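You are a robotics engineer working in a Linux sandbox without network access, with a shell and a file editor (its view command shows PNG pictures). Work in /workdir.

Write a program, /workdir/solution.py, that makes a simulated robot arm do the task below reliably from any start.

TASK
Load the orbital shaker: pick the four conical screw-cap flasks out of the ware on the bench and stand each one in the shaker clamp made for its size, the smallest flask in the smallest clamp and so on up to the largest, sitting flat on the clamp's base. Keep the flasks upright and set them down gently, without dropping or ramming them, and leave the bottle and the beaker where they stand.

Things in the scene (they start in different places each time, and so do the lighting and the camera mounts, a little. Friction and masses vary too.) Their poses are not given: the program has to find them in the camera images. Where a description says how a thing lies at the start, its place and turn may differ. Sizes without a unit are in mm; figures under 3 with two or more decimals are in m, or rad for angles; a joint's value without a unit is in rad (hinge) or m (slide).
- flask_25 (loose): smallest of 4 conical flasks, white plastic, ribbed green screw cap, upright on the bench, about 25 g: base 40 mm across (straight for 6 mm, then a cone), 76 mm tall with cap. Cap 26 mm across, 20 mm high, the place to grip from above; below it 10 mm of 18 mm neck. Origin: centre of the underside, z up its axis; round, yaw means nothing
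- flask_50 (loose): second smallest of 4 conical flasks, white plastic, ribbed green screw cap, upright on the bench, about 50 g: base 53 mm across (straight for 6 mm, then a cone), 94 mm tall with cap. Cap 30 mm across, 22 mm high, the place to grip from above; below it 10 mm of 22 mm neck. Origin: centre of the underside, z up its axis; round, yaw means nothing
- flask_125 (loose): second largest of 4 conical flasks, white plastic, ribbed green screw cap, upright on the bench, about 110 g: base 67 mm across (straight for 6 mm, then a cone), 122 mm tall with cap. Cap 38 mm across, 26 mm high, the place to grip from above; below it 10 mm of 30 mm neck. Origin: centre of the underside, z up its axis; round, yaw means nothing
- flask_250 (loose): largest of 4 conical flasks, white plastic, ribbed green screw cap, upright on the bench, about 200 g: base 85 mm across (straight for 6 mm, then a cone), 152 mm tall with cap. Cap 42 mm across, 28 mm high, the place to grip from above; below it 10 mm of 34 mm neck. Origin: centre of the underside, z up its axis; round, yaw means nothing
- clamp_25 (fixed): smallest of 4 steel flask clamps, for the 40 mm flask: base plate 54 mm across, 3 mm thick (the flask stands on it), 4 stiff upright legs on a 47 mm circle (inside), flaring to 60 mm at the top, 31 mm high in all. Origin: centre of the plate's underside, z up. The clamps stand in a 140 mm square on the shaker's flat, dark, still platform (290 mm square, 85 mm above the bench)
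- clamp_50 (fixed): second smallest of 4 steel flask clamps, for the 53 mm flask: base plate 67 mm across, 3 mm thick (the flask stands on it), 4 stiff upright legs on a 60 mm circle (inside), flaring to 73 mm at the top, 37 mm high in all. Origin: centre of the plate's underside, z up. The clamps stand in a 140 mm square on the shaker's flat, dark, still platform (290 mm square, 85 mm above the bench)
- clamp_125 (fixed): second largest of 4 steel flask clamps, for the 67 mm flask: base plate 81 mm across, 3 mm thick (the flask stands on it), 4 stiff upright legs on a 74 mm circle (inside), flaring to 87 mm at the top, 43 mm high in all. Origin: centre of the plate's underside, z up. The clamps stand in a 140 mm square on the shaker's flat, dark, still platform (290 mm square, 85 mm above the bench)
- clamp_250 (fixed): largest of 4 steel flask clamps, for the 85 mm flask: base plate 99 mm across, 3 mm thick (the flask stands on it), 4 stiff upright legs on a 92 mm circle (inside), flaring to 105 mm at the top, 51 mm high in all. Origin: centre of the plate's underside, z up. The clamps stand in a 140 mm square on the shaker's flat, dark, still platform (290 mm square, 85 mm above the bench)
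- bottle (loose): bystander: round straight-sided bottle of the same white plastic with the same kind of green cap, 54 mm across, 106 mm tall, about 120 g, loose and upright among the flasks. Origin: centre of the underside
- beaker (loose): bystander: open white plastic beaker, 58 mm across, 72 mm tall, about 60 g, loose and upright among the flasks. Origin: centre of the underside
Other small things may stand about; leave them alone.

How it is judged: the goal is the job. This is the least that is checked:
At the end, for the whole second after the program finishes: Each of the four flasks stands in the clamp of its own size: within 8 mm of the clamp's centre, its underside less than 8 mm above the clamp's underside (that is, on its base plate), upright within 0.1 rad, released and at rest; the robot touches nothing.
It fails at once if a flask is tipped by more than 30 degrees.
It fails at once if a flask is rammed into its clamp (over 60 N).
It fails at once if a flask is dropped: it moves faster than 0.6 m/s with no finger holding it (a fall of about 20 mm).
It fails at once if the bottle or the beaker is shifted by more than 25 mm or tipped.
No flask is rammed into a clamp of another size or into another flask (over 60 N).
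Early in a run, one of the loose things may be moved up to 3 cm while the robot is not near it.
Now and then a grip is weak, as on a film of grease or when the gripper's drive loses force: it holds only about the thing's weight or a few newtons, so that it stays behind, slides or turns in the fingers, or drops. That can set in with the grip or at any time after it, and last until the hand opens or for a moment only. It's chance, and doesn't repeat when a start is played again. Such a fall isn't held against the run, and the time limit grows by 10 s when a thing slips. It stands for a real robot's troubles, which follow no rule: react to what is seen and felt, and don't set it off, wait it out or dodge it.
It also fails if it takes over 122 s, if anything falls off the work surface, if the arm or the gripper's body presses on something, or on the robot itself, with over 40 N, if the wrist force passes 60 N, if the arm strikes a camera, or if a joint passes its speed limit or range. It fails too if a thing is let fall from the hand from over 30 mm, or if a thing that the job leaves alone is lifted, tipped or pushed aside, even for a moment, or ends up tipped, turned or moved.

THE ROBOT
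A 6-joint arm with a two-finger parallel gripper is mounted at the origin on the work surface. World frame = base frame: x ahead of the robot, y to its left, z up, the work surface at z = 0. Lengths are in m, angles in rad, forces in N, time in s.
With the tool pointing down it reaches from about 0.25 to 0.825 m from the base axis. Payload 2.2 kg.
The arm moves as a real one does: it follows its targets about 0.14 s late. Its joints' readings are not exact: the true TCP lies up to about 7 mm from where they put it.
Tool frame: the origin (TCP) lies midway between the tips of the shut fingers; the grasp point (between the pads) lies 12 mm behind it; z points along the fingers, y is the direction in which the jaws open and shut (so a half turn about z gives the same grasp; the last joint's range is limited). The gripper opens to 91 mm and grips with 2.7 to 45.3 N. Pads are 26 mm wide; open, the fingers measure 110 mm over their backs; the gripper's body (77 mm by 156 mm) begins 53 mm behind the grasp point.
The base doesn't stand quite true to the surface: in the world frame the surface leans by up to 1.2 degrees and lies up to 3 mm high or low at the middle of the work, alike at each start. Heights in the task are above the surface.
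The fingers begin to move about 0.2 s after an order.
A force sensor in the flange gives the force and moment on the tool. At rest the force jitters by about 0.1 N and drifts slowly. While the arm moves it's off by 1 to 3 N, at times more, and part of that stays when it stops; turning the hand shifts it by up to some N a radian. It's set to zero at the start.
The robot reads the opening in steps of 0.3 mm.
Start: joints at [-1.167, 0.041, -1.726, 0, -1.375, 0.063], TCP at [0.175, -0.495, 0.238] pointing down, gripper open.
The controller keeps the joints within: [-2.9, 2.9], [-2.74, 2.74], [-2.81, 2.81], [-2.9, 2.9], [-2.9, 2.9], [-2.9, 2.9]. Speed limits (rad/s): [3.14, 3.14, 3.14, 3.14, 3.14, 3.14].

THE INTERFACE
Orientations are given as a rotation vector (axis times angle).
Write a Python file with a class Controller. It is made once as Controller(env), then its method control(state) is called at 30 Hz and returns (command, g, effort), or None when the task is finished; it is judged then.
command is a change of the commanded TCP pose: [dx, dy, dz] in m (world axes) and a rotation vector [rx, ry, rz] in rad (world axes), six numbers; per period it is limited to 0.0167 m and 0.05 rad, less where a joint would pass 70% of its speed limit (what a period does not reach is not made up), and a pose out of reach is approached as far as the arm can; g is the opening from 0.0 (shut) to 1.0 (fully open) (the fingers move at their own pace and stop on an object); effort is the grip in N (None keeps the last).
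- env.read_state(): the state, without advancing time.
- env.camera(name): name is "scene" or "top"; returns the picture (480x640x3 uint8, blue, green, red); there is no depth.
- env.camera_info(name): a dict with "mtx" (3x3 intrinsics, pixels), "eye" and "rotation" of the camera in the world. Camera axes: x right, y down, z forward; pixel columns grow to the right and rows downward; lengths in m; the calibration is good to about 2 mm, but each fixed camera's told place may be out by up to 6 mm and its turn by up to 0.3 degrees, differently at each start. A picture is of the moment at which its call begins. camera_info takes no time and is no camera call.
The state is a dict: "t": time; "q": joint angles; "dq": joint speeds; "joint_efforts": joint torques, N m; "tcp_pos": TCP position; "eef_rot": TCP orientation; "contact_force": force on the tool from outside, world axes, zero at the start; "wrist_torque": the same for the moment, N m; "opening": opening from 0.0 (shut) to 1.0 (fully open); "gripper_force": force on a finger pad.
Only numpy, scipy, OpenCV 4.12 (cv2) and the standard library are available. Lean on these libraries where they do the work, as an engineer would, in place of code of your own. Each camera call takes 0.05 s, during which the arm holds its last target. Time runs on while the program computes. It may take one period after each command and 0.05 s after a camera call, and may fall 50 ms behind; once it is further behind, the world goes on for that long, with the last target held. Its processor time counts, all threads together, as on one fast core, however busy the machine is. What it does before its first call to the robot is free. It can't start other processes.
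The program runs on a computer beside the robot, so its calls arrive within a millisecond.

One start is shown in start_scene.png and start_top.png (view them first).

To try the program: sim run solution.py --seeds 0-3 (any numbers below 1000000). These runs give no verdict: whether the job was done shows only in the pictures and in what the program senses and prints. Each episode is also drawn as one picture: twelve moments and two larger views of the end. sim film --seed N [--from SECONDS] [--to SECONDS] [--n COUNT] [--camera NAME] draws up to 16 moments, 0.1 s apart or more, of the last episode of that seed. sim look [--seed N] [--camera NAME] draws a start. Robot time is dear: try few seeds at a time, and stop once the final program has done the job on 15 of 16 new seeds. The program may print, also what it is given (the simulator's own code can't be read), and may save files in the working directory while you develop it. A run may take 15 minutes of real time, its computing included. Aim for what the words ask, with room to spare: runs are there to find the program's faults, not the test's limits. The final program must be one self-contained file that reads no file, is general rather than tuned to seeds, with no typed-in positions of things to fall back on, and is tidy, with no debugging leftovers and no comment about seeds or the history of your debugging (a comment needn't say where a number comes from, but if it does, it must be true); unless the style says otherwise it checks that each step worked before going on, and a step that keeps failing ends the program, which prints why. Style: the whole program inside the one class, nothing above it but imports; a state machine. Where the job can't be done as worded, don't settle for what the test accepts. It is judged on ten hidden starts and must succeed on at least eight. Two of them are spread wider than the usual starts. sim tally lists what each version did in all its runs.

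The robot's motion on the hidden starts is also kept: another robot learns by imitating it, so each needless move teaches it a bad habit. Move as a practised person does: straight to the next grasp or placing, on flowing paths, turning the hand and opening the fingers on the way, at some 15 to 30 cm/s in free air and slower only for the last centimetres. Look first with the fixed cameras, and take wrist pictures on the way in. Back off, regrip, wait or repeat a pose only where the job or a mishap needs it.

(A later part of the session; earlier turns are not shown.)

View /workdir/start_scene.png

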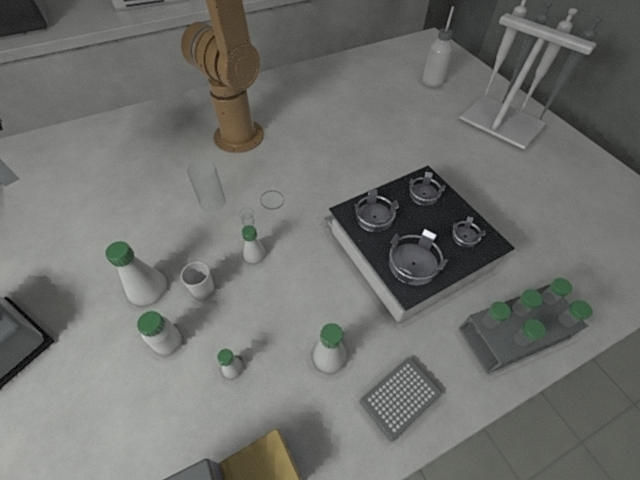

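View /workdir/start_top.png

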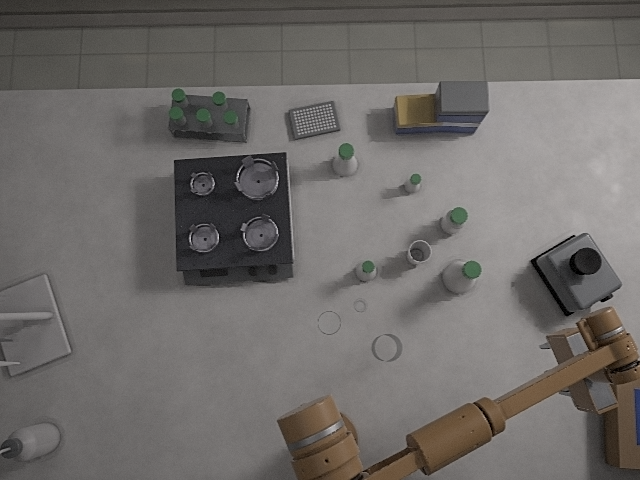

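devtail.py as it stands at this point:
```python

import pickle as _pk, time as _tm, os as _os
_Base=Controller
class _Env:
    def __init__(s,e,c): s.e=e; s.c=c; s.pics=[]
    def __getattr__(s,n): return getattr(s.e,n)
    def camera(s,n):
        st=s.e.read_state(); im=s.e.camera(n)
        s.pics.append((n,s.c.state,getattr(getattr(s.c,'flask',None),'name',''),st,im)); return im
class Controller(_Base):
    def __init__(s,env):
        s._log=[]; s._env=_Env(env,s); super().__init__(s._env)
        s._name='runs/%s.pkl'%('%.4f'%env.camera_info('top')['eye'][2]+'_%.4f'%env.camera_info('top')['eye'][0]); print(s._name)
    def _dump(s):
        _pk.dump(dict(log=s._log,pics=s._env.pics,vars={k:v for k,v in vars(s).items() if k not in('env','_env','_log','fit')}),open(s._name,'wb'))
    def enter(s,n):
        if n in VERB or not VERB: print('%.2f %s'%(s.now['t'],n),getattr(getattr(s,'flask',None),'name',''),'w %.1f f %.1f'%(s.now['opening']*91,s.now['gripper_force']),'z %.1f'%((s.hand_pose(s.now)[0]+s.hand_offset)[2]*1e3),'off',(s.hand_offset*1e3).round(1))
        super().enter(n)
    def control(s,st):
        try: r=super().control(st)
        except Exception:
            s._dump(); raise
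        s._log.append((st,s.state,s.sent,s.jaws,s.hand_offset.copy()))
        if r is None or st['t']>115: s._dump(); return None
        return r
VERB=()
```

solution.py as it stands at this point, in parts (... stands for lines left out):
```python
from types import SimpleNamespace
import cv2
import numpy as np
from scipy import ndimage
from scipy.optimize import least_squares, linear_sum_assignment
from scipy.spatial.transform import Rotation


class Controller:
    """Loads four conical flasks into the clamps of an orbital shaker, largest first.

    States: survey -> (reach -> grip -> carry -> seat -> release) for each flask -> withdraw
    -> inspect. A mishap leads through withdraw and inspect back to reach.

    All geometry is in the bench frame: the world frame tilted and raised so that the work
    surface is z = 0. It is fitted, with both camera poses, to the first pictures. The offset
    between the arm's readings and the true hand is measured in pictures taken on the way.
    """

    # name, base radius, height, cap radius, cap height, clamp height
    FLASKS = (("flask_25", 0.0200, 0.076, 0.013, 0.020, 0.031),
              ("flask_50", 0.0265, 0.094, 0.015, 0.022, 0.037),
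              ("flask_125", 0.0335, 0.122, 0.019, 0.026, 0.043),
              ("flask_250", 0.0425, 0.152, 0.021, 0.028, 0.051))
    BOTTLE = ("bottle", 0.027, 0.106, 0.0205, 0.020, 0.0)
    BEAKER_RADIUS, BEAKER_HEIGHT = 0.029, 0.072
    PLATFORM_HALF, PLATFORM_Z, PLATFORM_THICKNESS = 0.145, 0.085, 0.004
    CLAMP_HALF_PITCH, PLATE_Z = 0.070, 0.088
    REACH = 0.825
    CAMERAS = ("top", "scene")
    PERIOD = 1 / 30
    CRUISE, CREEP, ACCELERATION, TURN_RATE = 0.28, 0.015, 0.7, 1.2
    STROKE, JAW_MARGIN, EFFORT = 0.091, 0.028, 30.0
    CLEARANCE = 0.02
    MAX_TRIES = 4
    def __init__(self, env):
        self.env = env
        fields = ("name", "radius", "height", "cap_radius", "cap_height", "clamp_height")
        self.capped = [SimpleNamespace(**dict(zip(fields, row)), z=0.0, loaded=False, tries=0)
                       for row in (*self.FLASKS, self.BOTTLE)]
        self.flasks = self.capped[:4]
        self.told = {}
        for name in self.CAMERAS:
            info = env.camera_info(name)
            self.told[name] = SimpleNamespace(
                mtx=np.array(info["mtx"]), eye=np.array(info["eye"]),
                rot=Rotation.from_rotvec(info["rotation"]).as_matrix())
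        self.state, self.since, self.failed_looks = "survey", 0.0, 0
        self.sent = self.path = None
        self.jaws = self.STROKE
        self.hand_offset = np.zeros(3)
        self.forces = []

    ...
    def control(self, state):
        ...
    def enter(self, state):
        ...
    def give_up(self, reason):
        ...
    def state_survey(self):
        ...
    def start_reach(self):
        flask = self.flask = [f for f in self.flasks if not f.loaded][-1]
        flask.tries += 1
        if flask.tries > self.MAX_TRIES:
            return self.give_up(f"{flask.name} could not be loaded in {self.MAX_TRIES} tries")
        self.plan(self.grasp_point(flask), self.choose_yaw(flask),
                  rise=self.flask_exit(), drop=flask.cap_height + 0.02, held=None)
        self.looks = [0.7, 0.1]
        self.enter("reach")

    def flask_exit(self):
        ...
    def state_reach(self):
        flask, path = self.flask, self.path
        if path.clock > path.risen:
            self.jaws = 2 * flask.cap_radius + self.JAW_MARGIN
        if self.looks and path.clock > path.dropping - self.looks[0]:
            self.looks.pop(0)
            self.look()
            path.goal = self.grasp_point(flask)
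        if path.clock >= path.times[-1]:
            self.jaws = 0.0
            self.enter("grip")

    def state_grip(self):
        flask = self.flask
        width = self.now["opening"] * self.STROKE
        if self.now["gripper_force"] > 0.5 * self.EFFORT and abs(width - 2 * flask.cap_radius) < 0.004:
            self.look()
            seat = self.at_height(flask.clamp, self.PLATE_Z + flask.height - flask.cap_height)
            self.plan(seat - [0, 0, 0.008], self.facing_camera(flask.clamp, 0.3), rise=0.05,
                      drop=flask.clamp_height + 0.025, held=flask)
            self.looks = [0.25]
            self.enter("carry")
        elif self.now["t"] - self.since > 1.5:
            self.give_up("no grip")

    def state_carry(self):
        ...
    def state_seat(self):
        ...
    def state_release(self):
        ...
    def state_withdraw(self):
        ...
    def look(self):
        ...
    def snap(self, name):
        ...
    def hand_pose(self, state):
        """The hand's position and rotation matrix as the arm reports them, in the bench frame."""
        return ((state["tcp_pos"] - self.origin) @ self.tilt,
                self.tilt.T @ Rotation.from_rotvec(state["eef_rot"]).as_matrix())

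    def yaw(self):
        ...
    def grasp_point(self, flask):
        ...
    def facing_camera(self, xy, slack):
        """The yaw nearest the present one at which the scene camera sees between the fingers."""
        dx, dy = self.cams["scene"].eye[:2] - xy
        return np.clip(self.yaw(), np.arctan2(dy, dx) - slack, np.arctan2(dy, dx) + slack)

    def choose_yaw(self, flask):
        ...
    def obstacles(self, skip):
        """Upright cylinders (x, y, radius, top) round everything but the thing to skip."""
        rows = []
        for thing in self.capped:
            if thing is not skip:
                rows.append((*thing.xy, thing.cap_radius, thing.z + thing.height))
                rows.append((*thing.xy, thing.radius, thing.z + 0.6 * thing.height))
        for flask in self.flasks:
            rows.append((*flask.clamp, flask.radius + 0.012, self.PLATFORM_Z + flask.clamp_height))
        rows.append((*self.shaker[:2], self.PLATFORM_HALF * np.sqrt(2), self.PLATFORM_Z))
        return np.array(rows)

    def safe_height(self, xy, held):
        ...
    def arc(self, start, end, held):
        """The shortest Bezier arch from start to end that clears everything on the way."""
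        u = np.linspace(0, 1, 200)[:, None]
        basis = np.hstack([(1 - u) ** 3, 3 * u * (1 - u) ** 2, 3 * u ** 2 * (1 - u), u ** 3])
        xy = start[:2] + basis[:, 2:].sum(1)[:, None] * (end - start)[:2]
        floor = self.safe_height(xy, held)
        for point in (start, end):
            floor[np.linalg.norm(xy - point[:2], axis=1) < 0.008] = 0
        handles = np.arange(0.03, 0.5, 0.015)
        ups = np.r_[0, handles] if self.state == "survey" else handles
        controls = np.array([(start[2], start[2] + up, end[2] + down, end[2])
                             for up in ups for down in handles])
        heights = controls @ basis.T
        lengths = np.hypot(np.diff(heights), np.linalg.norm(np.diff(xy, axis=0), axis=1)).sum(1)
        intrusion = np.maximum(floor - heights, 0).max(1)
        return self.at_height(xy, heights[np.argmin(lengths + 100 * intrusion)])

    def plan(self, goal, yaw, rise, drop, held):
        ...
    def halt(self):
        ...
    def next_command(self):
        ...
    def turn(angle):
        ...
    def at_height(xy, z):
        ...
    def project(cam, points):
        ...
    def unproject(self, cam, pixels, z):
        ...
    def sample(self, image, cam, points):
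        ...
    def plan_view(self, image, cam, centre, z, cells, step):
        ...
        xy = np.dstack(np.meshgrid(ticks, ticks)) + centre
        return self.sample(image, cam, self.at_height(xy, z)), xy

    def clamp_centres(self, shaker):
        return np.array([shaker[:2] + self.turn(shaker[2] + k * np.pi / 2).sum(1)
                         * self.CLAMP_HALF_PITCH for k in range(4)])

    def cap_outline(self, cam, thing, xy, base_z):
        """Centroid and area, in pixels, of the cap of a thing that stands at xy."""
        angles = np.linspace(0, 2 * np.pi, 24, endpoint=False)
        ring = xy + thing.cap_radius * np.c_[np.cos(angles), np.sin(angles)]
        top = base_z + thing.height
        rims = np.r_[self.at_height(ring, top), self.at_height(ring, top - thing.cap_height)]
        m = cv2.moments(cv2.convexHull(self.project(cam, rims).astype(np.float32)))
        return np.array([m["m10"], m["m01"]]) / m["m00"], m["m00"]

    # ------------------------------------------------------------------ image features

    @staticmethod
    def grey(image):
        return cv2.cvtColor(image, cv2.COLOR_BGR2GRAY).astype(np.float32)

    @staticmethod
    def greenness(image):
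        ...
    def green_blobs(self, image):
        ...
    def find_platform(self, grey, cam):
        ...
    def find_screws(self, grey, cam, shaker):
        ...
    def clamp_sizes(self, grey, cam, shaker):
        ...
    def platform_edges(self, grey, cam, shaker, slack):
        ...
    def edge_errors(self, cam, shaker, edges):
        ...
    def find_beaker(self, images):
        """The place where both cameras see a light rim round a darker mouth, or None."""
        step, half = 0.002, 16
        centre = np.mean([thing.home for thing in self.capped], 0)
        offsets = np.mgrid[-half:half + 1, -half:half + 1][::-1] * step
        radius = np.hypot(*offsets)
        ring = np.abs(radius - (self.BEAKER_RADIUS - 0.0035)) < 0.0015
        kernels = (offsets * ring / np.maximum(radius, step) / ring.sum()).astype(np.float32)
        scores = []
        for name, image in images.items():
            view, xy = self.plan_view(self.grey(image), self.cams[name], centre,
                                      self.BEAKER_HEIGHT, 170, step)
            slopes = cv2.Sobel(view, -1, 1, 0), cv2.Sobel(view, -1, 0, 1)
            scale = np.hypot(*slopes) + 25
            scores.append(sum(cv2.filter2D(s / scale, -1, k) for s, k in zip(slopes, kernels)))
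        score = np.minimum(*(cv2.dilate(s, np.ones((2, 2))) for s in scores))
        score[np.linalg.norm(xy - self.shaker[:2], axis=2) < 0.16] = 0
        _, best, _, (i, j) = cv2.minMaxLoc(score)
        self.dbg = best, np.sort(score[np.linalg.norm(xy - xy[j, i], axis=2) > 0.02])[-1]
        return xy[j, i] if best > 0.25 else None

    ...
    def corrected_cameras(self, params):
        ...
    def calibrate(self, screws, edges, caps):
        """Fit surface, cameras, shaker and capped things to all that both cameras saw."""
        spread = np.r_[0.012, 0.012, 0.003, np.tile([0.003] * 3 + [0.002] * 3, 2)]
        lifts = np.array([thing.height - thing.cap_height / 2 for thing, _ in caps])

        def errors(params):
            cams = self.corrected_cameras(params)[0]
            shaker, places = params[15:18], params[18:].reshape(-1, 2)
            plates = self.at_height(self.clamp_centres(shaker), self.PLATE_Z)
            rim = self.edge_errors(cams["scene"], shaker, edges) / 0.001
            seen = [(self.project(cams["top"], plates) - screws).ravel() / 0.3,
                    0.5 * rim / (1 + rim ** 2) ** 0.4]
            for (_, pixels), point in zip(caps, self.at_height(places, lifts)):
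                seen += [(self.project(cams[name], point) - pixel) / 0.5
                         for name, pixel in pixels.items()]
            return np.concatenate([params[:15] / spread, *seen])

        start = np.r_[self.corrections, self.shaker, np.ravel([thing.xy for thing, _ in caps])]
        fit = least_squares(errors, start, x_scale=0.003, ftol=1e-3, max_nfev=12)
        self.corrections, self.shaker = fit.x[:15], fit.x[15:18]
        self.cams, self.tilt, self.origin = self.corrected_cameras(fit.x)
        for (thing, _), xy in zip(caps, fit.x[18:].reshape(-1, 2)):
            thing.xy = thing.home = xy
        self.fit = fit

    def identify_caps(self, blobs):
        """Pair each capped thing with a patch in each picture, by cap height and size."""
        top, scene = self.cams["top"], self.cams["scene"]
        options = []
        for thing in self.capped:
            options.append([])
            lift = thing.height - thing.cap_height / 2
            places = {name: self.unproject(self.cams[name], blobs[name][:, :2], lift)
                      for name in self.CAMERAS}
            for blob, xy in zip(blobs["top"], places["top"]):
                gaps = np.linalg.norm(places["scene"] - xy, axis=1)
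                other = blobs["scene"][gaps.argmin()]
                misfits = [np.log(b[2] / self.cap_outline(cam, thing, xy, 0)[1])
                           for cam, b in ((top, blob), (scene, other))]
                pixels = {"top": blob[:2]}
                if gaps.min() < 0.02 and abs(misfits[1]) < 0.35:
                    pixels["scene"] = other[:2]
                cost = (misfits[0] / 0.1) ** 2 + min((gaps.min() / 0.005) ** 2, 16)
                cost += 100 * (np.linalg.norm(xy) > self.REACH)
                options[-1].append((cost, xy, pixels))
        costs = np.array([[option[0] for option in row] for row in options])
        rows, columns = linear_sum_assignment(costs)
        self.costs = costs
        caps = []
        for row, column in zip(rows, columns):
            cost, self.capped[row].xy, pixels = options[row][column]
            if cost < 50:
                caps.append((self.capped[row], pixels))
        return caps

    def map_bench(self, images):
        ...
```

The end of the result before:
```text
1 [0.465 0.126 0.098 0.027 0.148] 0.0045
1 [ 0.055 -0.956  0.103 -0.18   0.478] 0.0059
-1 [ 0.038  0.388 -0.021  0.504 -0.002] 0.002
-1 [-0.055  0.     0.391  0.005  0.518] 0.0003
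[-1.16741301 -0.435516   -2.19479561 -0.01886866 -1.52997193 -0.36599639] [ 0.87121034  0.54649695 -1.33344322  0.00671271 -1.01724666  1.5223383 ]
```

```bash
cd /workdir; cat > part_head.py <<'E'
from collections import deque
from itertools import product
from types import SimpleNamespace

import cv2
import numpy as np
from scipy import ndimage
from scipy.optimize import least_squares, linear_sum_assignment
from scipy.spatial.transform import Rotation


class Controller:
    """Loads four conical flasks into the clamps of an orbital shaker, largest first.

    States: survey, then reach -> grip -> carry -> seat -> release for each flask, then inspect.
    A weak grip leads through put_back and regrip, a lost or missed flask through search.

    All geometry is in the bench frame: the world frame tilted and raised so that the work
    surface is z = 0. It is fitted, with both camera poses, to the first pictures. The offset
    between the arm's readings and the true hand is measured in pictures taken on the way.
    """

    # name, base radius, height, cap radius, cap height, clamp height
    FLASKS = (("flask_25", 0.0200, 0.076, 0.013, 0.020, 0.031),
              ("flask_50", 0.0265, 0.094, 0.015, 0.022, 0.037),
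              ("flask_125", 0.0335, 0.122, 0.019, 0.026, 0.043),
              ("flask_250", 0.0425, 0.152, 0.021, 0.028, 0.051))
    BOTTLE = ("bottle", 0.027, 0.106, 0.0205, 0.020, 0.0)
    BEAKER_RADIUS, BEAKER_HEIGHT = 0.029, 0.072
    PLATFORM_HALF, PLATFORM_Z, PLATFORM_THICKNESS = 0.145, 0.085, 0.004
    CLAMP_HALF_PITCH, PLATE_Z = 0.070, 0.088
    CAMERAS = ("top", "scene")

    # The gripper's orange housing: half sizes in tool x and y, and its span behind the TCP.
    BODY_HALF, BODY_SPAN = (0.0202, 0.078), (0.077, 0.164)
    STROKE, JAW_MARGIN, EFFORT = 0.091, 0.028, 30.0
    REACH, PERIOD = 0.825, 1 / 30
    CRUISE, CREEP, ACCELERATION, TURN_RATE = 0.27, 0.015, 0.7, 1.2
    CLEARANCE = 0.02
    MAX_TRIES = 5
E
cat > part_main.py <<'E'

    def __init__(self, env):
        self.env = env
        fields = ("name", "radius", "height", "cap_radius", "cap_height", "clamp_height")
        self.capped = [SimpleNamespace(**dict(zip(fields, row)), z=0.0, tries=0,
                                       loaded=False, confirmed=False)
                       for row in (*self.FLASKS, self.BOTTLE)]
        self.flasks = self.capped[:4]
        self.told = {}
        for name in self.CAMERAS:
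            info = env.camera_info(name)
            self.told[name] = SimpleNamespace(
                mtx=np.array(info["mtx"]), eye=np.array(info["eye"]),
                rot=Rotation.from_rotvec(info["rotation"]).as_matrix())
        self.state, self.since, self.views = "survey", 0.0, 0
        self.flask = self.path = self.sent = None
        self.holding = False
        self.jaws = self.STROKE
        self.hand_offset, self.hand_doubt = np.zeros(3), np.eye(3) * 0.005 ** 2
        self.hand_seen_at = None
        self.wrenches, self.trail = deque(maxlen=24), deque(maxlen=13)

    # ------------------------------------------------------------------ state machine

    def control(self, state):
        self.now = state
        self.width = state["opening"] * self.STROKE
        self.wrenches.append(np.r_[state["contact_force"], state["wrist_torque"]])
        getattr(self, "state_" + self.state)()
        if self.state == "end":
            return None
        return self.next_command(), min(self.jaws / self.STROKE, 1.0), self.EFFORT

    def enter(self, state):
        self.state, self.since = state, self.now["t"]

    def waited(self):
        return self.now["t"] - self.since

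    def give_up(self, reason):
        print("Stopped: " + reason)
        self.enter("end")

    def may_try(self, what):
        """Count a try at the present flask, and end the program after too many."""
        self.flask.tries += 1
        if self.flask.tries > self.MAX_TRIES:
            self.give_up(f"{self.flask.name}: {what} keeps failing")
        return self.state != "end"

    def state_survey(self):
        problem = self.map_bench({name: self.env.camera(name) for name in self.CAMERAS})
        self.views += 1
        if problem is None:
            self.sent = self.hand_pose(self.now)
            self.start_next(rise=0.0)
        elif self.views >= self.MAX_TRIES:
            self.give_up(problem)

    def start_next(self, rise):
        """Head for the largest flask still to load, or rise clear to inspect the result."""
        waiting = [flask for flask in self.flasks if not flask.loaded]
        if not waiting:
            self.plan_line(self.target() + [0, 0, 0.085 if rise else 0.0])
            return self.enter("inspect")
        flask = self.flask = waiting[-1]
        if self.may_try("picking it up"):
            self.plan_arch(self.grasp_point(flask), self.grasp_yaw(flask), rise,
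                           drop=flask.cap_height + 0.025)
            self.path.looks = [(0.8, "top"), (0.5, "scene"), (0.1, "scene")]
            self.enter("reach")

    def state_reach(self):
        if self.path.clock >= self.path.risen:
            self.open_jaws()
        if self.look_on_the_way():
            self.path.goal = self.grasp_point(self.flask)
        if np.linalg.norm(self.felt()[:3]) > 12:
            print(f"The hand bumped into something on the way to {self.flask.name}")
            self.start_search()
        elif self.arrived():
            self.jaws = 0.0
            self.enter("grip")

    def state_grip(self):
        firm, excess = self.grip_is_firm(), self.width - 2 * self.flask.cap_radius
        if firm and abs(excess) < 0.003:
            self.holding = True
            self.grip_height = self.position()[2] - self.flask.z
            self.start_carry(rise=0.07)
        elif excess < -0.005 or (self.waited() > 1.0 and abs(excess) >= 0.003):
            print(f"Missed the cap of {self.flask.name}")
            self.start_search()
        elif self.waited() > 1.0:
            self.start_regrip()

    def start_regrip(self):
        print(f"Weak grip on {self.flask.name}: gripping again")
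        self.holding = False
        self.open_jaws()
        if self.may_try("the grip"):
            self.enter("regrip")

    def state_regrip(self):
        if self.jaws_are_clear():
            self.plan_line(self.grasp_point(self.flask))
            self.enter("reach")
        elif self.waited() > 2:
            self.give_up("the fingers don't open")

    def start_carry(self, rise):
        flask = self.flask
        self.slide, self.free_wrench = 0.0, None
        self.plan_arch(self.at_height(flask.clamp, self.PLATE_Z + self.grip_height + 0.002),
                       self.facing_camera(flask.clamp, 0.35), rise,
                       drop=flask.clamp_height + 0.028)
        self.path.looks = [(0.55, "scene"), (0.3, "top"), (0.0, "scene")]
        self.enter("carry")

    def state_carry(self):
        if self.flask_is_lost():
            return self.start_search()
        if not self.grip_is_firm() and np.linalg.norm(self.target()[:2] - self.flask.xy) < 0.01:
            self.plan_line(self.at_height(self.flask.xy, self.flask.z + self.grip_height), 0.06)
            return self.enter("put_back")
        shot = self.look_on_the_way()
        if shot and shot.camera == "scene":
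            self.measure_slide(shot)
            self.path.goal[2] = self.PLATE_Z + self.grip_height + self.slide + 0.002
        if self.path.clock > self.path.dropping and not self.path.looks:
            self.enter("seat")

    def state_put_back(self):
        """The grip went weak at lift-off: stand the flask where it was."""
        if self.flask_is_lost():
            self.start_search()
        elif self.felt()[2] > 5 or (self.arrived() and self.waited() > 0.3
                                    and self.position()[2] < self.target()[2] + 0.003):
            self.halt()
            self.start_regrip()

    def state_seat(self):
        """Lower the flask into its clamp, giving way sideways, until the plate is felt."""
        flask, path = self.flask, self.path
        if self.flask_is_lost():
            return self.start_search()
        above = self.position()[2] - self.grip_height - self.PLATE_Z
        if self.free_wrench is None or above - self.slide > flask.clamp_height + 0.005:
            self.free_wrench = np.median(self.wrenches, 0)
        wrench = self.wrenches[-1] - self.free_wrench
        sideways = np.array([-wrench[4], wrench[3]])
        moment = np.linalg.norm(sideways)
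        sideways /= moment + 1e-9
        path.goal[:2] += sideways * np.clip(0.04 * (moment - 0.2), 0, 0.015) * self.PERIOD
        if path.clock >= path.times[-1]:
            path.goal[2] -= self.CREEP * self.PERIOD
        on_plate = above < self.slide + 0.006 or (above < 0.02 and moment < 0.3)
        if above < -0.005 or (wrench[2] > 4 and on_plate):
            self.halt()
            self.holding, flask.loaded, flask.confirmed = False, True, False
            flask.xy, flask.z = flask.clamp, self.PLATE_Z
            self.open_jaws()
            self.path.looks = [(np.inf, name) for name in self.CAMERAS]
            self.enter("release")
        elif wrench[2] > 8 and self.may_try("seating it"):
            print(f"{flask.name} caught on its clamp: easing it over")
            self.seat_goal = path.goal + np.r_[0.003 * sideways, 0]
            self.halt()
            self.plan_line(self.at_height(self.seat_goal[:2], self.position()[2] + 0.006))
            self.enter("unjam")

    def state_unjam(self):
        if self.arrived():
            self.plan_line(self.seat_goal, 2 * self.CREEP)
            self.enter("seat")

    def state_release(self):
        if self.path.looks:
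            self.path.looks = []
            shots = [self.look(name) for name in self.CAMERAS]
            self.beaker = self.find_beaker({shot.camera: shot.image for shot in shots})
        elif self.jaws_are_clear():
            self.start_next(rise=self.flask.cap_height + 0.015)
        elif self.waited() > 2:
            self.give_up("the fingers don't open")

    def state_inspect(self):
        if not self.arrived() or self.position()[2] < self.target()[2] - 0.005:
            return
        for name in self.CAMERAS:
            self.look(name)
        doubtful = [flask for flask in self.flasks if not flask.confirmed]
        if doubtful:
            self.flask = doubtful[-1]
            self.start_search()
        else:
            print("All four flasks are seen standing in their clamps")
            self.enter("end")

    def start_search(self):
        """Lift the open hand clear, to see where the present flask is."""
        flask = self.flask
        self.holding = flask.loaded = False
        self.open_jaws()
        goal = self.target()
        goal[2] = max(goal[2], self.safe_height(goal[None, :2])[0] + 0.03)
        self.plan_line(goal)
        self.views, self.lost_at = 0, goal
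        self.enter("search")

    def state_search(self):
        if not self.arrived() or np.linalg.norm(self.position() - self.target()) > 0.005:
            if self.waited() > 8:
                self.give_up("the arm doesn't follow its path")
            return
        flask = self.flask
        cap = self.find_lost_cap([self.look(name) for name in self.CAMERAS])
        self.views += 1
        if cap is not None:
            flask.xy, flask.z = cap[:2], cap[2] - self.cap_middle(flask)
            support = self.PLATE_Z if self.over_shaker(flask.xy) else 0.0
            if flask.z < support - 0.012:
                return self.give_up(f"{flask.name} has fallen over")
            flask.loaded = flask.confirmed = (np.linalg.norm(flask.xy - flask.clamp) < 0.008
                                              and abs(flask.z - self.PLATE_Z) < 0.006)
            self.start_next(rise=0.0)
        elif self.views < 3:
            bearing = np.arctan2(self.lost_at[1], self.lost_at[0]) + 0.7 * (-1) ** self.views
            spot = 0.38 * self.turn(bearing)[:, 0]
            self.plan_arch(self.at_height(spot, 0.3), self.yaw(), rise=0.0, drop=0.0)
            self.enter("search")
        else:
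            self.give_up(f"{flask.name} is nowhere to be seen")

    # ------------------------------------------------------------------ touch

    def felt(self):
        """The force and moment on the tool, less what they have been lately."""
        return self.wrenches[-1] - np.median(self.wrenches, 0)

    def grip_is_firm(self):
        return self.now["gripper_force"] > 0.5 * self.EFFORT

    def flask_is_lost(self):
        lost = self.width < 2 * self.flask.cap_radius - 0.005
        if lost:
            print(f"{self.flask.name} slipped out of the fingers")
        return lost

    def open_jaws(self):
        self.jaws = 2 * self.flask.cap_radius + self.JAW_MARGIN

    def jaws_are_clear(self):
        return self.width > 2 * self.flask.cap_radius + 0.01

    # ------------------------------------------------------------------ planning

    def hand_pose(self, state):
        """The hand's position and rotation matrix as the arm reports them, in the bench frame."""
        return ((state["tcp_pos"] - self.origin) @ self.tilt,
                self.tilt.T @ Rotation.from_rotvec(state["eef_rot"]).as_matrix())

    def position(self):
        """Where the TCP truly is."""
        return self.hand_pose(self.now)[0] + self.hand_offset

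    def target(self):
        """Where the commands so far will truly bring the TCP."""
        return self.sent[0] + self.hand_offset

    def yaw(self):
        return np.arctan2(self.sent[1][1, 0], self.sent[1][0, 0])

    def grasp_point(self, flask):
        return self.at_height(flask.xy, flask.z + flask.height - flask.cap_height)

    def facing_camera(self, xy, slack):
        """The yaw nearest the present one at which the scene camera sees between the fingers."""
        dx, dy = self.cams["scene"].eye[:2] - xy
        return np.clip(self.yaw(), np.arctan2(dy, dx) - slack, np.arctan2(dy, dx) + slack)

    def hand_boxes(self, opening):
        """Corners, in the tool frame, of the two fingers, the housing and the camera bracket."""
        half, (x, y) = opening / 2, self.BODY_HALF
        spans = [((-0.013, 0.013), (half, half + 0.01), (0, 0.077)),
                 ((-0.013, 0.013), (-half, -half - 0.01), (0, 0.077)),
                 ((-x, x), (-y, y), (0.065, self.BODY_SPAN[1])),
                 ((-0.06, -x), (-0.018, 0.018), (0.055, 0.11))]
        return np.array([list(product(*span)) for span in spans]) * [1, 1, -1]

    def grasp_yaw(self, flask):
        """The least turn of the hand that leaves it room among the flask's neighbours."""
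        boxes = self.hand_boxes(2 * flask.cap_radius + self.JAW_MARGIN)
        things = self.obstacles(skip=flask)
        things = things[np.linalg.norm(things[:, :2] - flask.xy, axis=1) > things[:, 2]]
        level = things[:, 3] > self.grasp_point(flask)[2] - boxes[..., 2].max(1)[:, None] - 0.008
        turns = np.linspace(-1.5, 1.5, 31)
        costs = []
        for yaw in self.facing_camera(flask.xy, 0.6) + turns:
            local = (things[:, :2] - flask.xy) @ self.turn(yaw)
            nearest = np.clip(local, boxes.min(1)[:, None, :2], boxes.max(1)[:, None, :2])
            gaps = np.linalg.norm(local - nearest, axis=2) - things[:, 2]
            costs.append(200 * (0.015 - gaps[level].min(initial=0.015)))
        return self.facing_camera(flask.xy, 0.6) + turns[np.argmin(costs + np.abs(turns))]

    def obstacles(self, skip):
        """Upright cylinders (x, y, radius, top) round everything but the thing to skip."""
        rows = [(*self.shaker[:2], self.PLATFORM_HALF * np.sqrt(2), self.PLATFORM_Z)]
        for thing in self.capped:
            if thing is not skip:
                rows.append((*thing.xy, thing.cap_radius + 0.005, thing.z + thing.height))
                rows.append((*thing.xy, thing.radius, thing.z + 0.6 * thing.height))
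        for flask in self.flasks:
            rows.append((*flask.clamp, flask.radius + 0.012, self.PLATFORM_Z + flask.clamp_height))
        if self.beaker is not None:
            rows.append((*self.beaker, self.BEAKER_RADIUS, self.BEAKER_HEIGHT))
        return np.array(rows)

    def safe_height(self, xy):
        """The lowest TCP height at each xy at which the hand and its load clear everything."""
        parts = [(0.081, 0.055), (0.047, 0.0)]
        if self.holding:
            parts.append((self.flask.radius, -self.grip_height))
        things = self.obstacles(skip=self.flask if self.holding else None)
        gaps = np.linalg.norm(xy[:, None] - things[:, :2], axis=2) - things[:, 2]
        tops = [np.where(gaps < radius + 0.015, things[:, 3], self.BEAKER_HEIGHT).max(1) - bottom
                for radius, bottom in parts]
        return np.max(tops, 0) + self.CLEARANCE

    def arch(self, start, end, leave_upward):
        """The shortest Bezier arch from start to end that clears everything on the way."""
        u = np.linspace(0, 1, 150)[:, None]
        basis = np.hstack([(1 - u) ** 3, 3 * u * (1 - u) ** 2, 3 * u ** 2 * (1 - u), u ** 3])
        xy = start[:2] + basis[:, 2:].sum(1)[:, None] * (end - start)[:2]
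        floor = self.safe_height(xy)
        for point in (start, end):
            floor[np.linalg.norm(xy - point[:2], axis=1) < 0.01] = 0
        span = np.linalg.norm((end - start)[:2])
        handles = np.arange(min(0.045, 0.3 * span), 0.4, 0.015)
        ups = handles if leave_upward else np.r_[0, handles]
        heights = np.array([(start[2], start[2] + up, end[2] + down, end[2])
                            for up in ups for down in handles]) @ basis.T
        lengths = np.hypot(np.diff(heights), np.linalg.norm(np.diff(xy, axis=0), axis=1)).sum(1)
        intrusion = np.maximum(floor - heights, 0).max(1)
        return self.at_height(xy, heights[np.argmin(lengths + 100 * intrusion)])

    def plan_arch(self, goal, yaw, rise, drop):
        """Straight up by rise, over an arch while turning, and straight down by drop to goal."""
        start = self.target()
        middle = self.arch(start + [0, 0, rise], goal + [0, 0, drop], rise > 0)
        self.time_path(np.vstack([start, middle, goal]), yaw, rise, drop, self.CRUISE)

    def plan_line(self, goal, top_speed=CRUISE):
        self.time_path(np.array([self.target(), goal]), self.yaw(), 0.0, 0.0, top_speed)

    def time_path(self, corners, yaw, rise, drop, top_speed):
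        """Give a path the quickest timing that bends, turning and a gentle landing allow."""
        lengths = np.r_[0, np.cumsum(np.linalg.norm(np.diff(corners, axis=0), axis=1) + 1e-7)]
        run = np.linspace(0, lengths[-1], 400)
        points = np.column_stack([np.interp(run, lengths, axis) for axis in corners.T])
        step, left = run[1], run[-1] - run
        bend = ndimage.gaussian_filter1d(np.gradient(np.gradient(points, axis=0), axis=0), 5, 0)
        bend = np.linalg.norm(bend, axis=1) / step ** 2
        speed = np.minimum(top_speed, np.sqrt(1.5 * self.ACCELERATION / (bend + 1e-6)))
        swing = yaw - self.yaw()
        turning = (run >= rise) & (left >= drop)
        limit = self.TURN_RATE * max(run[-1] - rise - drop, 0.02) / (1.2 * abs(swing) + 1e-6)
        speed[turning] = np.minimum(speed[turning], limit)
        speed[[0, -1]] = 0
        if drop and self.holding:
            speed[:-1] = np.minimum(speed, self.CREEP + 3 * left)[:-1]
            speed[-1] = self.CREEP
        elif drop:
            speed = np.minimum(speed, 0.04 + 3 * left)
        gain = 2 * self.ACCELERATION * run
        squared = np.minimum.accumulate(speed ** 2 - gain) + gain
        squared = np.minimum.accumulate((squared + gain)[::-1])[::-1] - gain
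        speed = np.sqrt(np.maximum(squared, 1e-12))
        times = np.r_[0, np.cumsum(2 * step / (speed[1:] + speed[:-1]))]
        risen, dropping = np.interp([rise, run[-1] - drop], run, times)
        u = np.clip((times - risen) / max(dropping - risen, 1e-6), 0, 1)
        self.path = SimpleNamespace(
            points=points, times=times, yaws=self.yaw() + swing * u * u * (3 - 2 * u),
            risen=risen, dropping=dropping, clock=0.0, stamp=None, looks=[],
            goal=corners[-1].copy(), trim=-self.hand_offset)

    # ------------------------------------------------------------------ motion

    def halt(self):
        """Stop here, taking back the part of a descent that the arm has yet to make."""
        here = self.target()
        here[2] = max(here[2], self.position()[2] - 0.0005)
        self.time_path(np.array([here, here]), self.yaw(), 0.0, 0.0, self.CRUISE)

    def trim_error(self):
        """How much of the latest corrections to goal and hand offset is still to be blended in."""
        return self.path.goal - self.path.points[-1] - self.hand_offset - self.path.trim

    def arrived(self):
        return self.path.clock >= self.path.times[-1] and np.linalg.norm(self.trim_error()) < 0.001

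    def recover_lost_motion(self):
        """Commands that a joint or reach limit cut short show as a hand off its recent trail."""
        self.trail.append(self.sent[0])
        trail = np.array(self.trail)
        misses = self.hand_pose(self.now)[0] - trail
        miss = misses[np.linalg.norm(misses, axis=1).argmin()]
        if np.linalg.norm(miss) > 0.003 + 0.25 * np.linalg.norm(np.diff(trail, axis=0), axis=1).sum():
            self.sent = self.sent[0] + 0.15 * miss, self.sent[1]
            self.trail.extend(trail[:-1] + 0.15 * miss)

    def next_command(self):
        path = self.path
        if path is None:
            return np.zeros(6)
        self.recover_lost_motion()
        elapsed = self.PERIOD if path.stamp is None else min(self.now["t"] - path.stamp, 0.09)
        path.stamp = self.now["t"]
        error = self.trim_error()
        off_line = np.linalg.norm(error[:2]) > 0.004 and path.clock > path.dropping - 0.1
        path.clock += elapsed * (0.3 if off_line else 1.0)
        path.trim = path.trim + error * min(0.3, 0.004 / (np.linalg.norm(error) + 1e-9))
        position = path.trim + [np.interp(path.clock, path.times, axis) for axis in path.points.T]
        rotation = Rotation.from_euler("xz", [np.pi, np.interp(path.clock, path.times, path.yaws)])
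        move = position - self.sent[0]
        move *= min(1, 0.0155 / (np.linalg.norm(move) + 1e-9))
        twist = Rotation.from_matrix(rotation.as_matrix() @ self.sent[1].T).as_rotvec()
        twist *= min(1, 0.048 / (np.linalg.norm(twist) + 1e-9))
        self.sent = self.sent[0] + move, Rotation.from_rotvec(twist).as_matrix() @ self.sent[1]
        return np.r_[self.tilt @ move, self.tilt @ twist]

    # ------------------------------------------------------------------ looking while working

    def look_on_the_way(self):
        """Take the path's next picture if it is due, so many seconds before the last descent."""
        path = self.path
        if path.looks and path.clock > path.dropping - path.looks[0][0]:
            return self.look(path.looks.pop(0)[1])
        return None

    def look(self, camera):
        """Take a picture and update the hand offset and the places of the ware from it."""
        state = self.env.read_state()
        position, rotation = self.hand_pose(state)
        shot = SimpleNamespace(camera=camera, image=self.env.camera(camera), position=position,
                               rotation=rotation, opening=state["opening"] * self.STROKE)
        self.track_hand(shot)
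        shot.blobs = self.green_blobs(shot.image)
        shot.whole = shot.blobs[[not self.is_hidden(shot, blob) for blob in shot.blobs]]
        self.track_ware(shot)
        return shot

    def track_hand(self, shot):
        """One robust Kalman update of the offset from the reported to the true hand position."""
        if self.hand_seen_at is not None:
            travel = np.linalg.norm(shot.position - self.hand_seen_at)
            self.hand_doubt = self.hand_doubt + np.eye(3) * (0.0004 + 0.008 * travel) ** 2
        self.hand_seen_at = shot.position
        misses, gains = self.body_misses(shot)
        if len(misses) < 8:
            return
        shift = np.zeros(3)
        for scale in (4, 3, 2, 1.5, 1, 1, 1):
            weights = 0.5 / (1 + ((misses - gains @ shift) / scale) ** 2) ** 2
            information = np.linalg.inv(self.hand_doubt) + (gains.T * weights) @ gains
            shift = np.linalg.solve(information, (gains.T * weights) @ misses)
        self.hand_offset, self.hand_doubt = self.hand_offset + shift, np.linalg.inv(information)

    def is_hidden(self, shot, blob):
        """Whether the hand or the orange arm may cover part of a green patch."""
        radius = np.sqrt(blob[2] / np.pi)
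        for box in self.hand_boxes(shot.opening):
            corners = shot.position + self.hand_offset + box @ shot.rotation.T
            hull = cv2.convexHull(self.project(self.cams[shot.camera], corners).astype(np.float32))
            if cv2.pointPolygonTest(hull, tuple(blob[:2]), True) > -radius:
                return True
        patch = cv2.getRectSubPix(shot.image, (int(2 * radius) + 6,) * 2, tuple(blob[:2]))
        return np.count_nonzero(patch[..., 2].astype(int) - patch[..., 0] > 25) > 4

    def sighting(self, shot, thing, blobs, xy, z):
        """The place of the patch that best fits the thing's cap near xy, or None."""
        cam = self.cams[shot.camera]
        places = self.unproject(cam, blobs[:, :2], z + self.cap_middle(thing))
        gaps = np.linalg.norm(places - xy, axis=1)
        for k in np.argsort(gaps):
            misfit = np.log(blobs[k, 2] / self.cap_area(cam, thing, places[k], z))
            if gaps[k] < 0.042 and abs(misfit) < 0.3:
                return places[k]
        return None

    def unclaimed(self, shot, blobs, thing):
        """The patches that are not the cap of one of the other things."""
        caps = np.array([(*other.xy, other.z + self.cap_middle(other)) for other in self.capped
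                         if other is not thing and not (self.holding and other is self.flask)])
        pixels = self.project(self.cams[shot.camera], caps)
        return blobs[np.linalg.norm(blobs[:, None, :2] - pixels, axis=2).min(1) > 6]

    def track_ware(self, shot):
        """Follow ware that has been moved, and confirm flasks that stand in their clamps."""
        for thing in self.capped:
            if thing is self.flask and self.state not in ("reach", "inspect"):
                continue
            place = self.sighting(shot, thing, self.unclaimed(shot, shot.whole, thing),
                                  thing.xy, thing.z)
            if place is None:
                continue
            if thing.loaded:
                thing.confirmed = np.linalg.norm(place - thing.clamp) < 0.008
            elif np.linalg.norm(place - thing.xy) > 0.003:
                thing.xy = place

    def measure_slide(self, shot):
        """See how far the held cap has slid down between the fingers."""
        flask, cam = self.flask, self.cams[shot.camera]
        slides = np.linspace(-0.004, flask.cap_height + 0.004, 40)
        middle = shot.position + self.hand_offset + [0, 0, self.cap_middle(flask) - self.grip_height]
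        pixels = self.project(cam, middle - slides[:, None] * [0, 0, 1])
        gaps = np.linalg.norm(shot.blobs[:, None, :2] - pixels, axis=2)
        if gaps.size and gaps.min() < 3:
            slide = slides[gaps.min(0).argmin()]
            self.slide = slide if slide > 0.004 else 0.0
            self.dbg_slide = slide

    def find_lost_cap(self, shots):
        """The middle of the present flask's cap, or None.

        With a view from each camera it is triangulated. With one, the flask can only be
        recognised standing about where it last stood.
        """
        flask = self.flask
        free = [self.unclaimed(shot, shot.whole, flask) for shot in shots]
        heights = np.arange(0, 0.3, 0.001)
        found = []
        for pair in product(*free):
            rays = [self.unproject(self.cams[shot.camera], np.tile(blob[:2], (len(heights), 1)),
                                   heights) for shot, blob in zip(shots, pair)]
            gaps = np.linalg.norm(rays[0] - rays[1], axis=1)
            xy = np.mean(rays, 0)[gaps.argmin()]
            if gaps.min() < 0.005 and np.linalg.norm(xy) < self.REACH:
                found.append((gaps.min(), *xy, heights[gaps.argmin()]))
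        if found:
            return np.array(min(found)[1:])
        for shot, blobs in zip(shots, free):
            place = self.sighting(shot, flask, blobs, flask.xy, flask.z)
            if place is not None and np.linalg.norm(place - flask.xy) < (0.008 if flask.z else 0.03):
                return self.at_height(place, flask.z + self.cap_middle(flask))
        return None
E
python - <<'E'
s=open('/workdir/part_vision.py').read()
a=s.index('    def cap_outline');b=s.index('    # ------------------------------------------------------------------ image features')
s=s[:a]+'''    def over_shaker(self, xy):
        return np.abs((xy - self.shaker[:2]) @ self.turn(self.shaker[2])).max() < self.PLATFORM_HALF

    @staticmethod
    def cap_middle(thing):
        return thing.height - thing.cap_height / 2

    def cap_area(self, cam, thing, xy, base_z):
        """The area in pixels of the cap of a thing that stands at xy."""
        angles = np.linspace(0, 2 * np.pi, 24, endpoint=False)
        ring = xy + thing.cap_radius * np.c_[np.cos(angles), np.sin(angles)]
        top = base_z + thing.height
        rims = np.r_[self.at_height(ring, top), self.at_height(ring, top - thing.cap_height)]
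        return cv2.contourArea(cv2.convexHull(self.project(cam, rims).astype(np.float32)))

'''+s[b:]
s=s.replace('self.cap_outline(cam, thing, xy, 0)[1]','self.cap_area(cam, thing, xy, 0)').replace('thing.height - thing.cap_height / 2 for','self.cap_middle(thing) for').replace('lift = thing.height - thing.cap_height / 2','lift = self.cap_middle(thing)')
s=s.replace('min((gaps.min() / 0.005) ** 2, 16)','min((gaps.min() / 0.004) ** 2, 16)').replace('return xy[j, i] if best > 0.25','return xy[j, i] if best > 0.42')
open('/workdir/part_vision.py','w').write(s)
E
cat > mk.sh <<'E'
cat part_head.py part_main.py part_hand.py part_vision.py > solution.py; cat solution.py devtail.py > dev.py
E
python - <<'E'
s=open('/workdir/devtail.py').read()
s=s.replace("""        super().enter(n)""","""        if n=='release': print('  %.1f %s seat err %.1f slide %.1f dxy'%(s.now['t'],s.flask.name,1e3*(s.position()[2]-s.grip_height-.088),1e3*getattr(s,'dbg_slide',-1)),((s.position()[:2]-s.flask.clamp)*1e3).round(1),'off',(s.hand_offset*1e3).round(1),'maxM %.2f'%s._m); s._m=0
        super().enter(n)
        if n in('search','put_back'): s._dump()
    def state_seat(s):
        super().state_seat(); s._m=max(getattr(s,'_m',0),np.linalg.norm((s.wrenches[-1]-s.free_wrench)[3:5]) if s.free_wrench is not None else 0)
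    def track_ware(s,shot):
        o=[t.xy.copy() for t in s.capped]; super().track_ware(shot)
        for t,x in zip(s.capped,o):
            if (t.xy!=x).any(): print('  %.1f moved'%s.now['t'],t.name,shot.camera,((t.xy-x)*1e3).round(1))""").replace("VERB=()","VERB=('search','put_back','regrip','unjam','end')").replace("        if n in('search','put_back'): s._dump()\n","").replace("s._log=[];","s._log=[]; s._m=0;")
open('/workdir/devtail.py','w').write(s)
E
sh mk.sh; sim run dev.py --seeds 0-3
```

```text
seed 0: ran (32.42 s, 0.16 s of it while the program computed)
  peaks (forces smoothed over 0.04 s; joint_speed as a share of its limit): {'wrist_N': 5.82, 'joint_speed': 0.26}
  printed:
    runs/1.5142_0.1948.pkl
      4.4 moved flask_50 scene [ 9.2 13.5]
      6.5 flask_250 seat err 5.9 slide 7.1 dxy [0.1 0.2] off [ 1.1 -1.9  5.9] maxM 0.11
      15.4 flask_125 seat err 5.1 slide 5.6 dxy [ 0.3 -0.3] off [ 1.7 -1.9  6.1] maxM 0.19
      22.1 flask_50 seat err 2.0 slide 5.2 dxy [ 0.2 -0.3] off [ 1.5 -2.2  5. ] maxM 0.21
      29.9 flask_25 seat err 2.4 slide 10.4 dxy [ 0.1 -0.2] off [ 0.8 -1.6  5. ] maxM 0.16
    All four flasks are seen standing in their clamps
    31.02 end flask_25 w 54.1 f 0.0 z 227.3 off [ 0.9 -1.8  5. ]
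seed 1: ran (34.08 s, 0.15 s of it while the program computed)
  peaks (forces smoothed over 0.04 s; joint_speed as a share of its limit): {'wrist_N': 8.03, 'joint_speed': 0.29}
  printed:
    runs/1.5356_0.1761.pkl
      5.4 moved flask_25 scene [ -8.  -18.6]
      7.0 flask_250 seat err 8.0 slide 4.3 dxy [ 0.1 -0. ] off [-2.6  0.4  3.3] maxM 0.18
      15.3 flask_125 seat err 0.4 slide 0.4 dxy [-0.5  0.2] off [-3.9  1.4  3. ] maxM 0.33
      23.9 flask_50 seat err 3.2 slide -0.2 dxy [ 0.3 -0.4] off [-4.2  0.9  2. ] maxM 0.41
      31.5 flask_25 seat err 1.2 slide 2.5 dxy [ 0.3 -0.3] off [-5.   1.1  2.4] maxM 0.18
    All four flasks are seen standing in their clamps
    32.68 end flask_25 w 54.1 f 0.0 z 227.7 off [-4.6  0.2  2.9]
seed 2: ran (36.48 s, 0.17 s of it while the program computed)
  peaks (forces smoothed over 0.04 s; joint_speed as a share of its limit): {'wrist_N': 4.96, 'joint_speed': 0.33}
  printed:
    runs/1.5425_0.1873.pkl
      2.0 moved flask_125 top [ 9.2 27.1]
      7.7 flask_250 seat err 2.4 slide 4.3 dxy [ 0.4 -0.6] off [-2.3  0.9  3.7] maxM 0.20
      16.9 flask_125 seat err 4.7 slide 5.6 dxy [ 0.1 -0.3] off [-0.4 -0.6  5. ] maxM 0.33
      26.7 flask_50 seat err 2.9 slide 6.8 dxy [ 0.1 -0.3] off [-1.2  0.   4.1] maxM 0.22
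      33.9 flask_25 seat err 3.8 slide 2.5 dxy [ 0.3 -0.4] off [-0.2 -0.1  6.6] maxM 0.23
    All four flasks are seen standing in their clamps
    35.08 end flask_25 w 54.1 f 0.0 z 228.7 off [-0.3 -0.3  5.8]
seed 3: ran (32.19 s, 0.16 s of it while the program computed)
  peaks (forces smoothed over 0.04 s; joint_speed as a share of its limit): {'wrist_N': 6.32, 'joint_speed': 0.24}
  printed:
    runs/1.5415_0.2014.pkl
      5.0 moved flask_25 scene [-19.4   0.7]
      6.6 flask_250 seat err 5.3 slide 3.4 dxy [ 0.1 -0. ] off [ 0.  -1.9  4. ] maxM 0.19
      13.6 flask_125 seat err 3.1 slide 3.0 dxy [ 0.6 -0.3] off [-0.4 -1.8  3.8] maxM 0.15
      21.3 flask_50 seat err 1.7 slide 3.7 dxy [ 0.3 -0.3] off [-0.8 -1.5  4.2] maxM 0.19
      29.7 flask_25 seat err 1.6 slide 3.9 dxy [ 0.4 -0.4] off [-0.5 -1.3  3.6] maxM 0.15
    All four flasks are seen standing in their clamps
    30.79 end flask_25 w 54.1 f 0.0 z 227.1 off [-0.8 -1.7  3.4]
seed 0 drawn, picture: /workdir/pics/film_18_0.png
seed 1 drawn, picture: /workdir/pics/film_18_1.png
seed 2 drawn, picture: /workdir/pics/film_18_2.png
seed 3 drawn, picture: /workdir/pics/film_18_3.png
4 run
```

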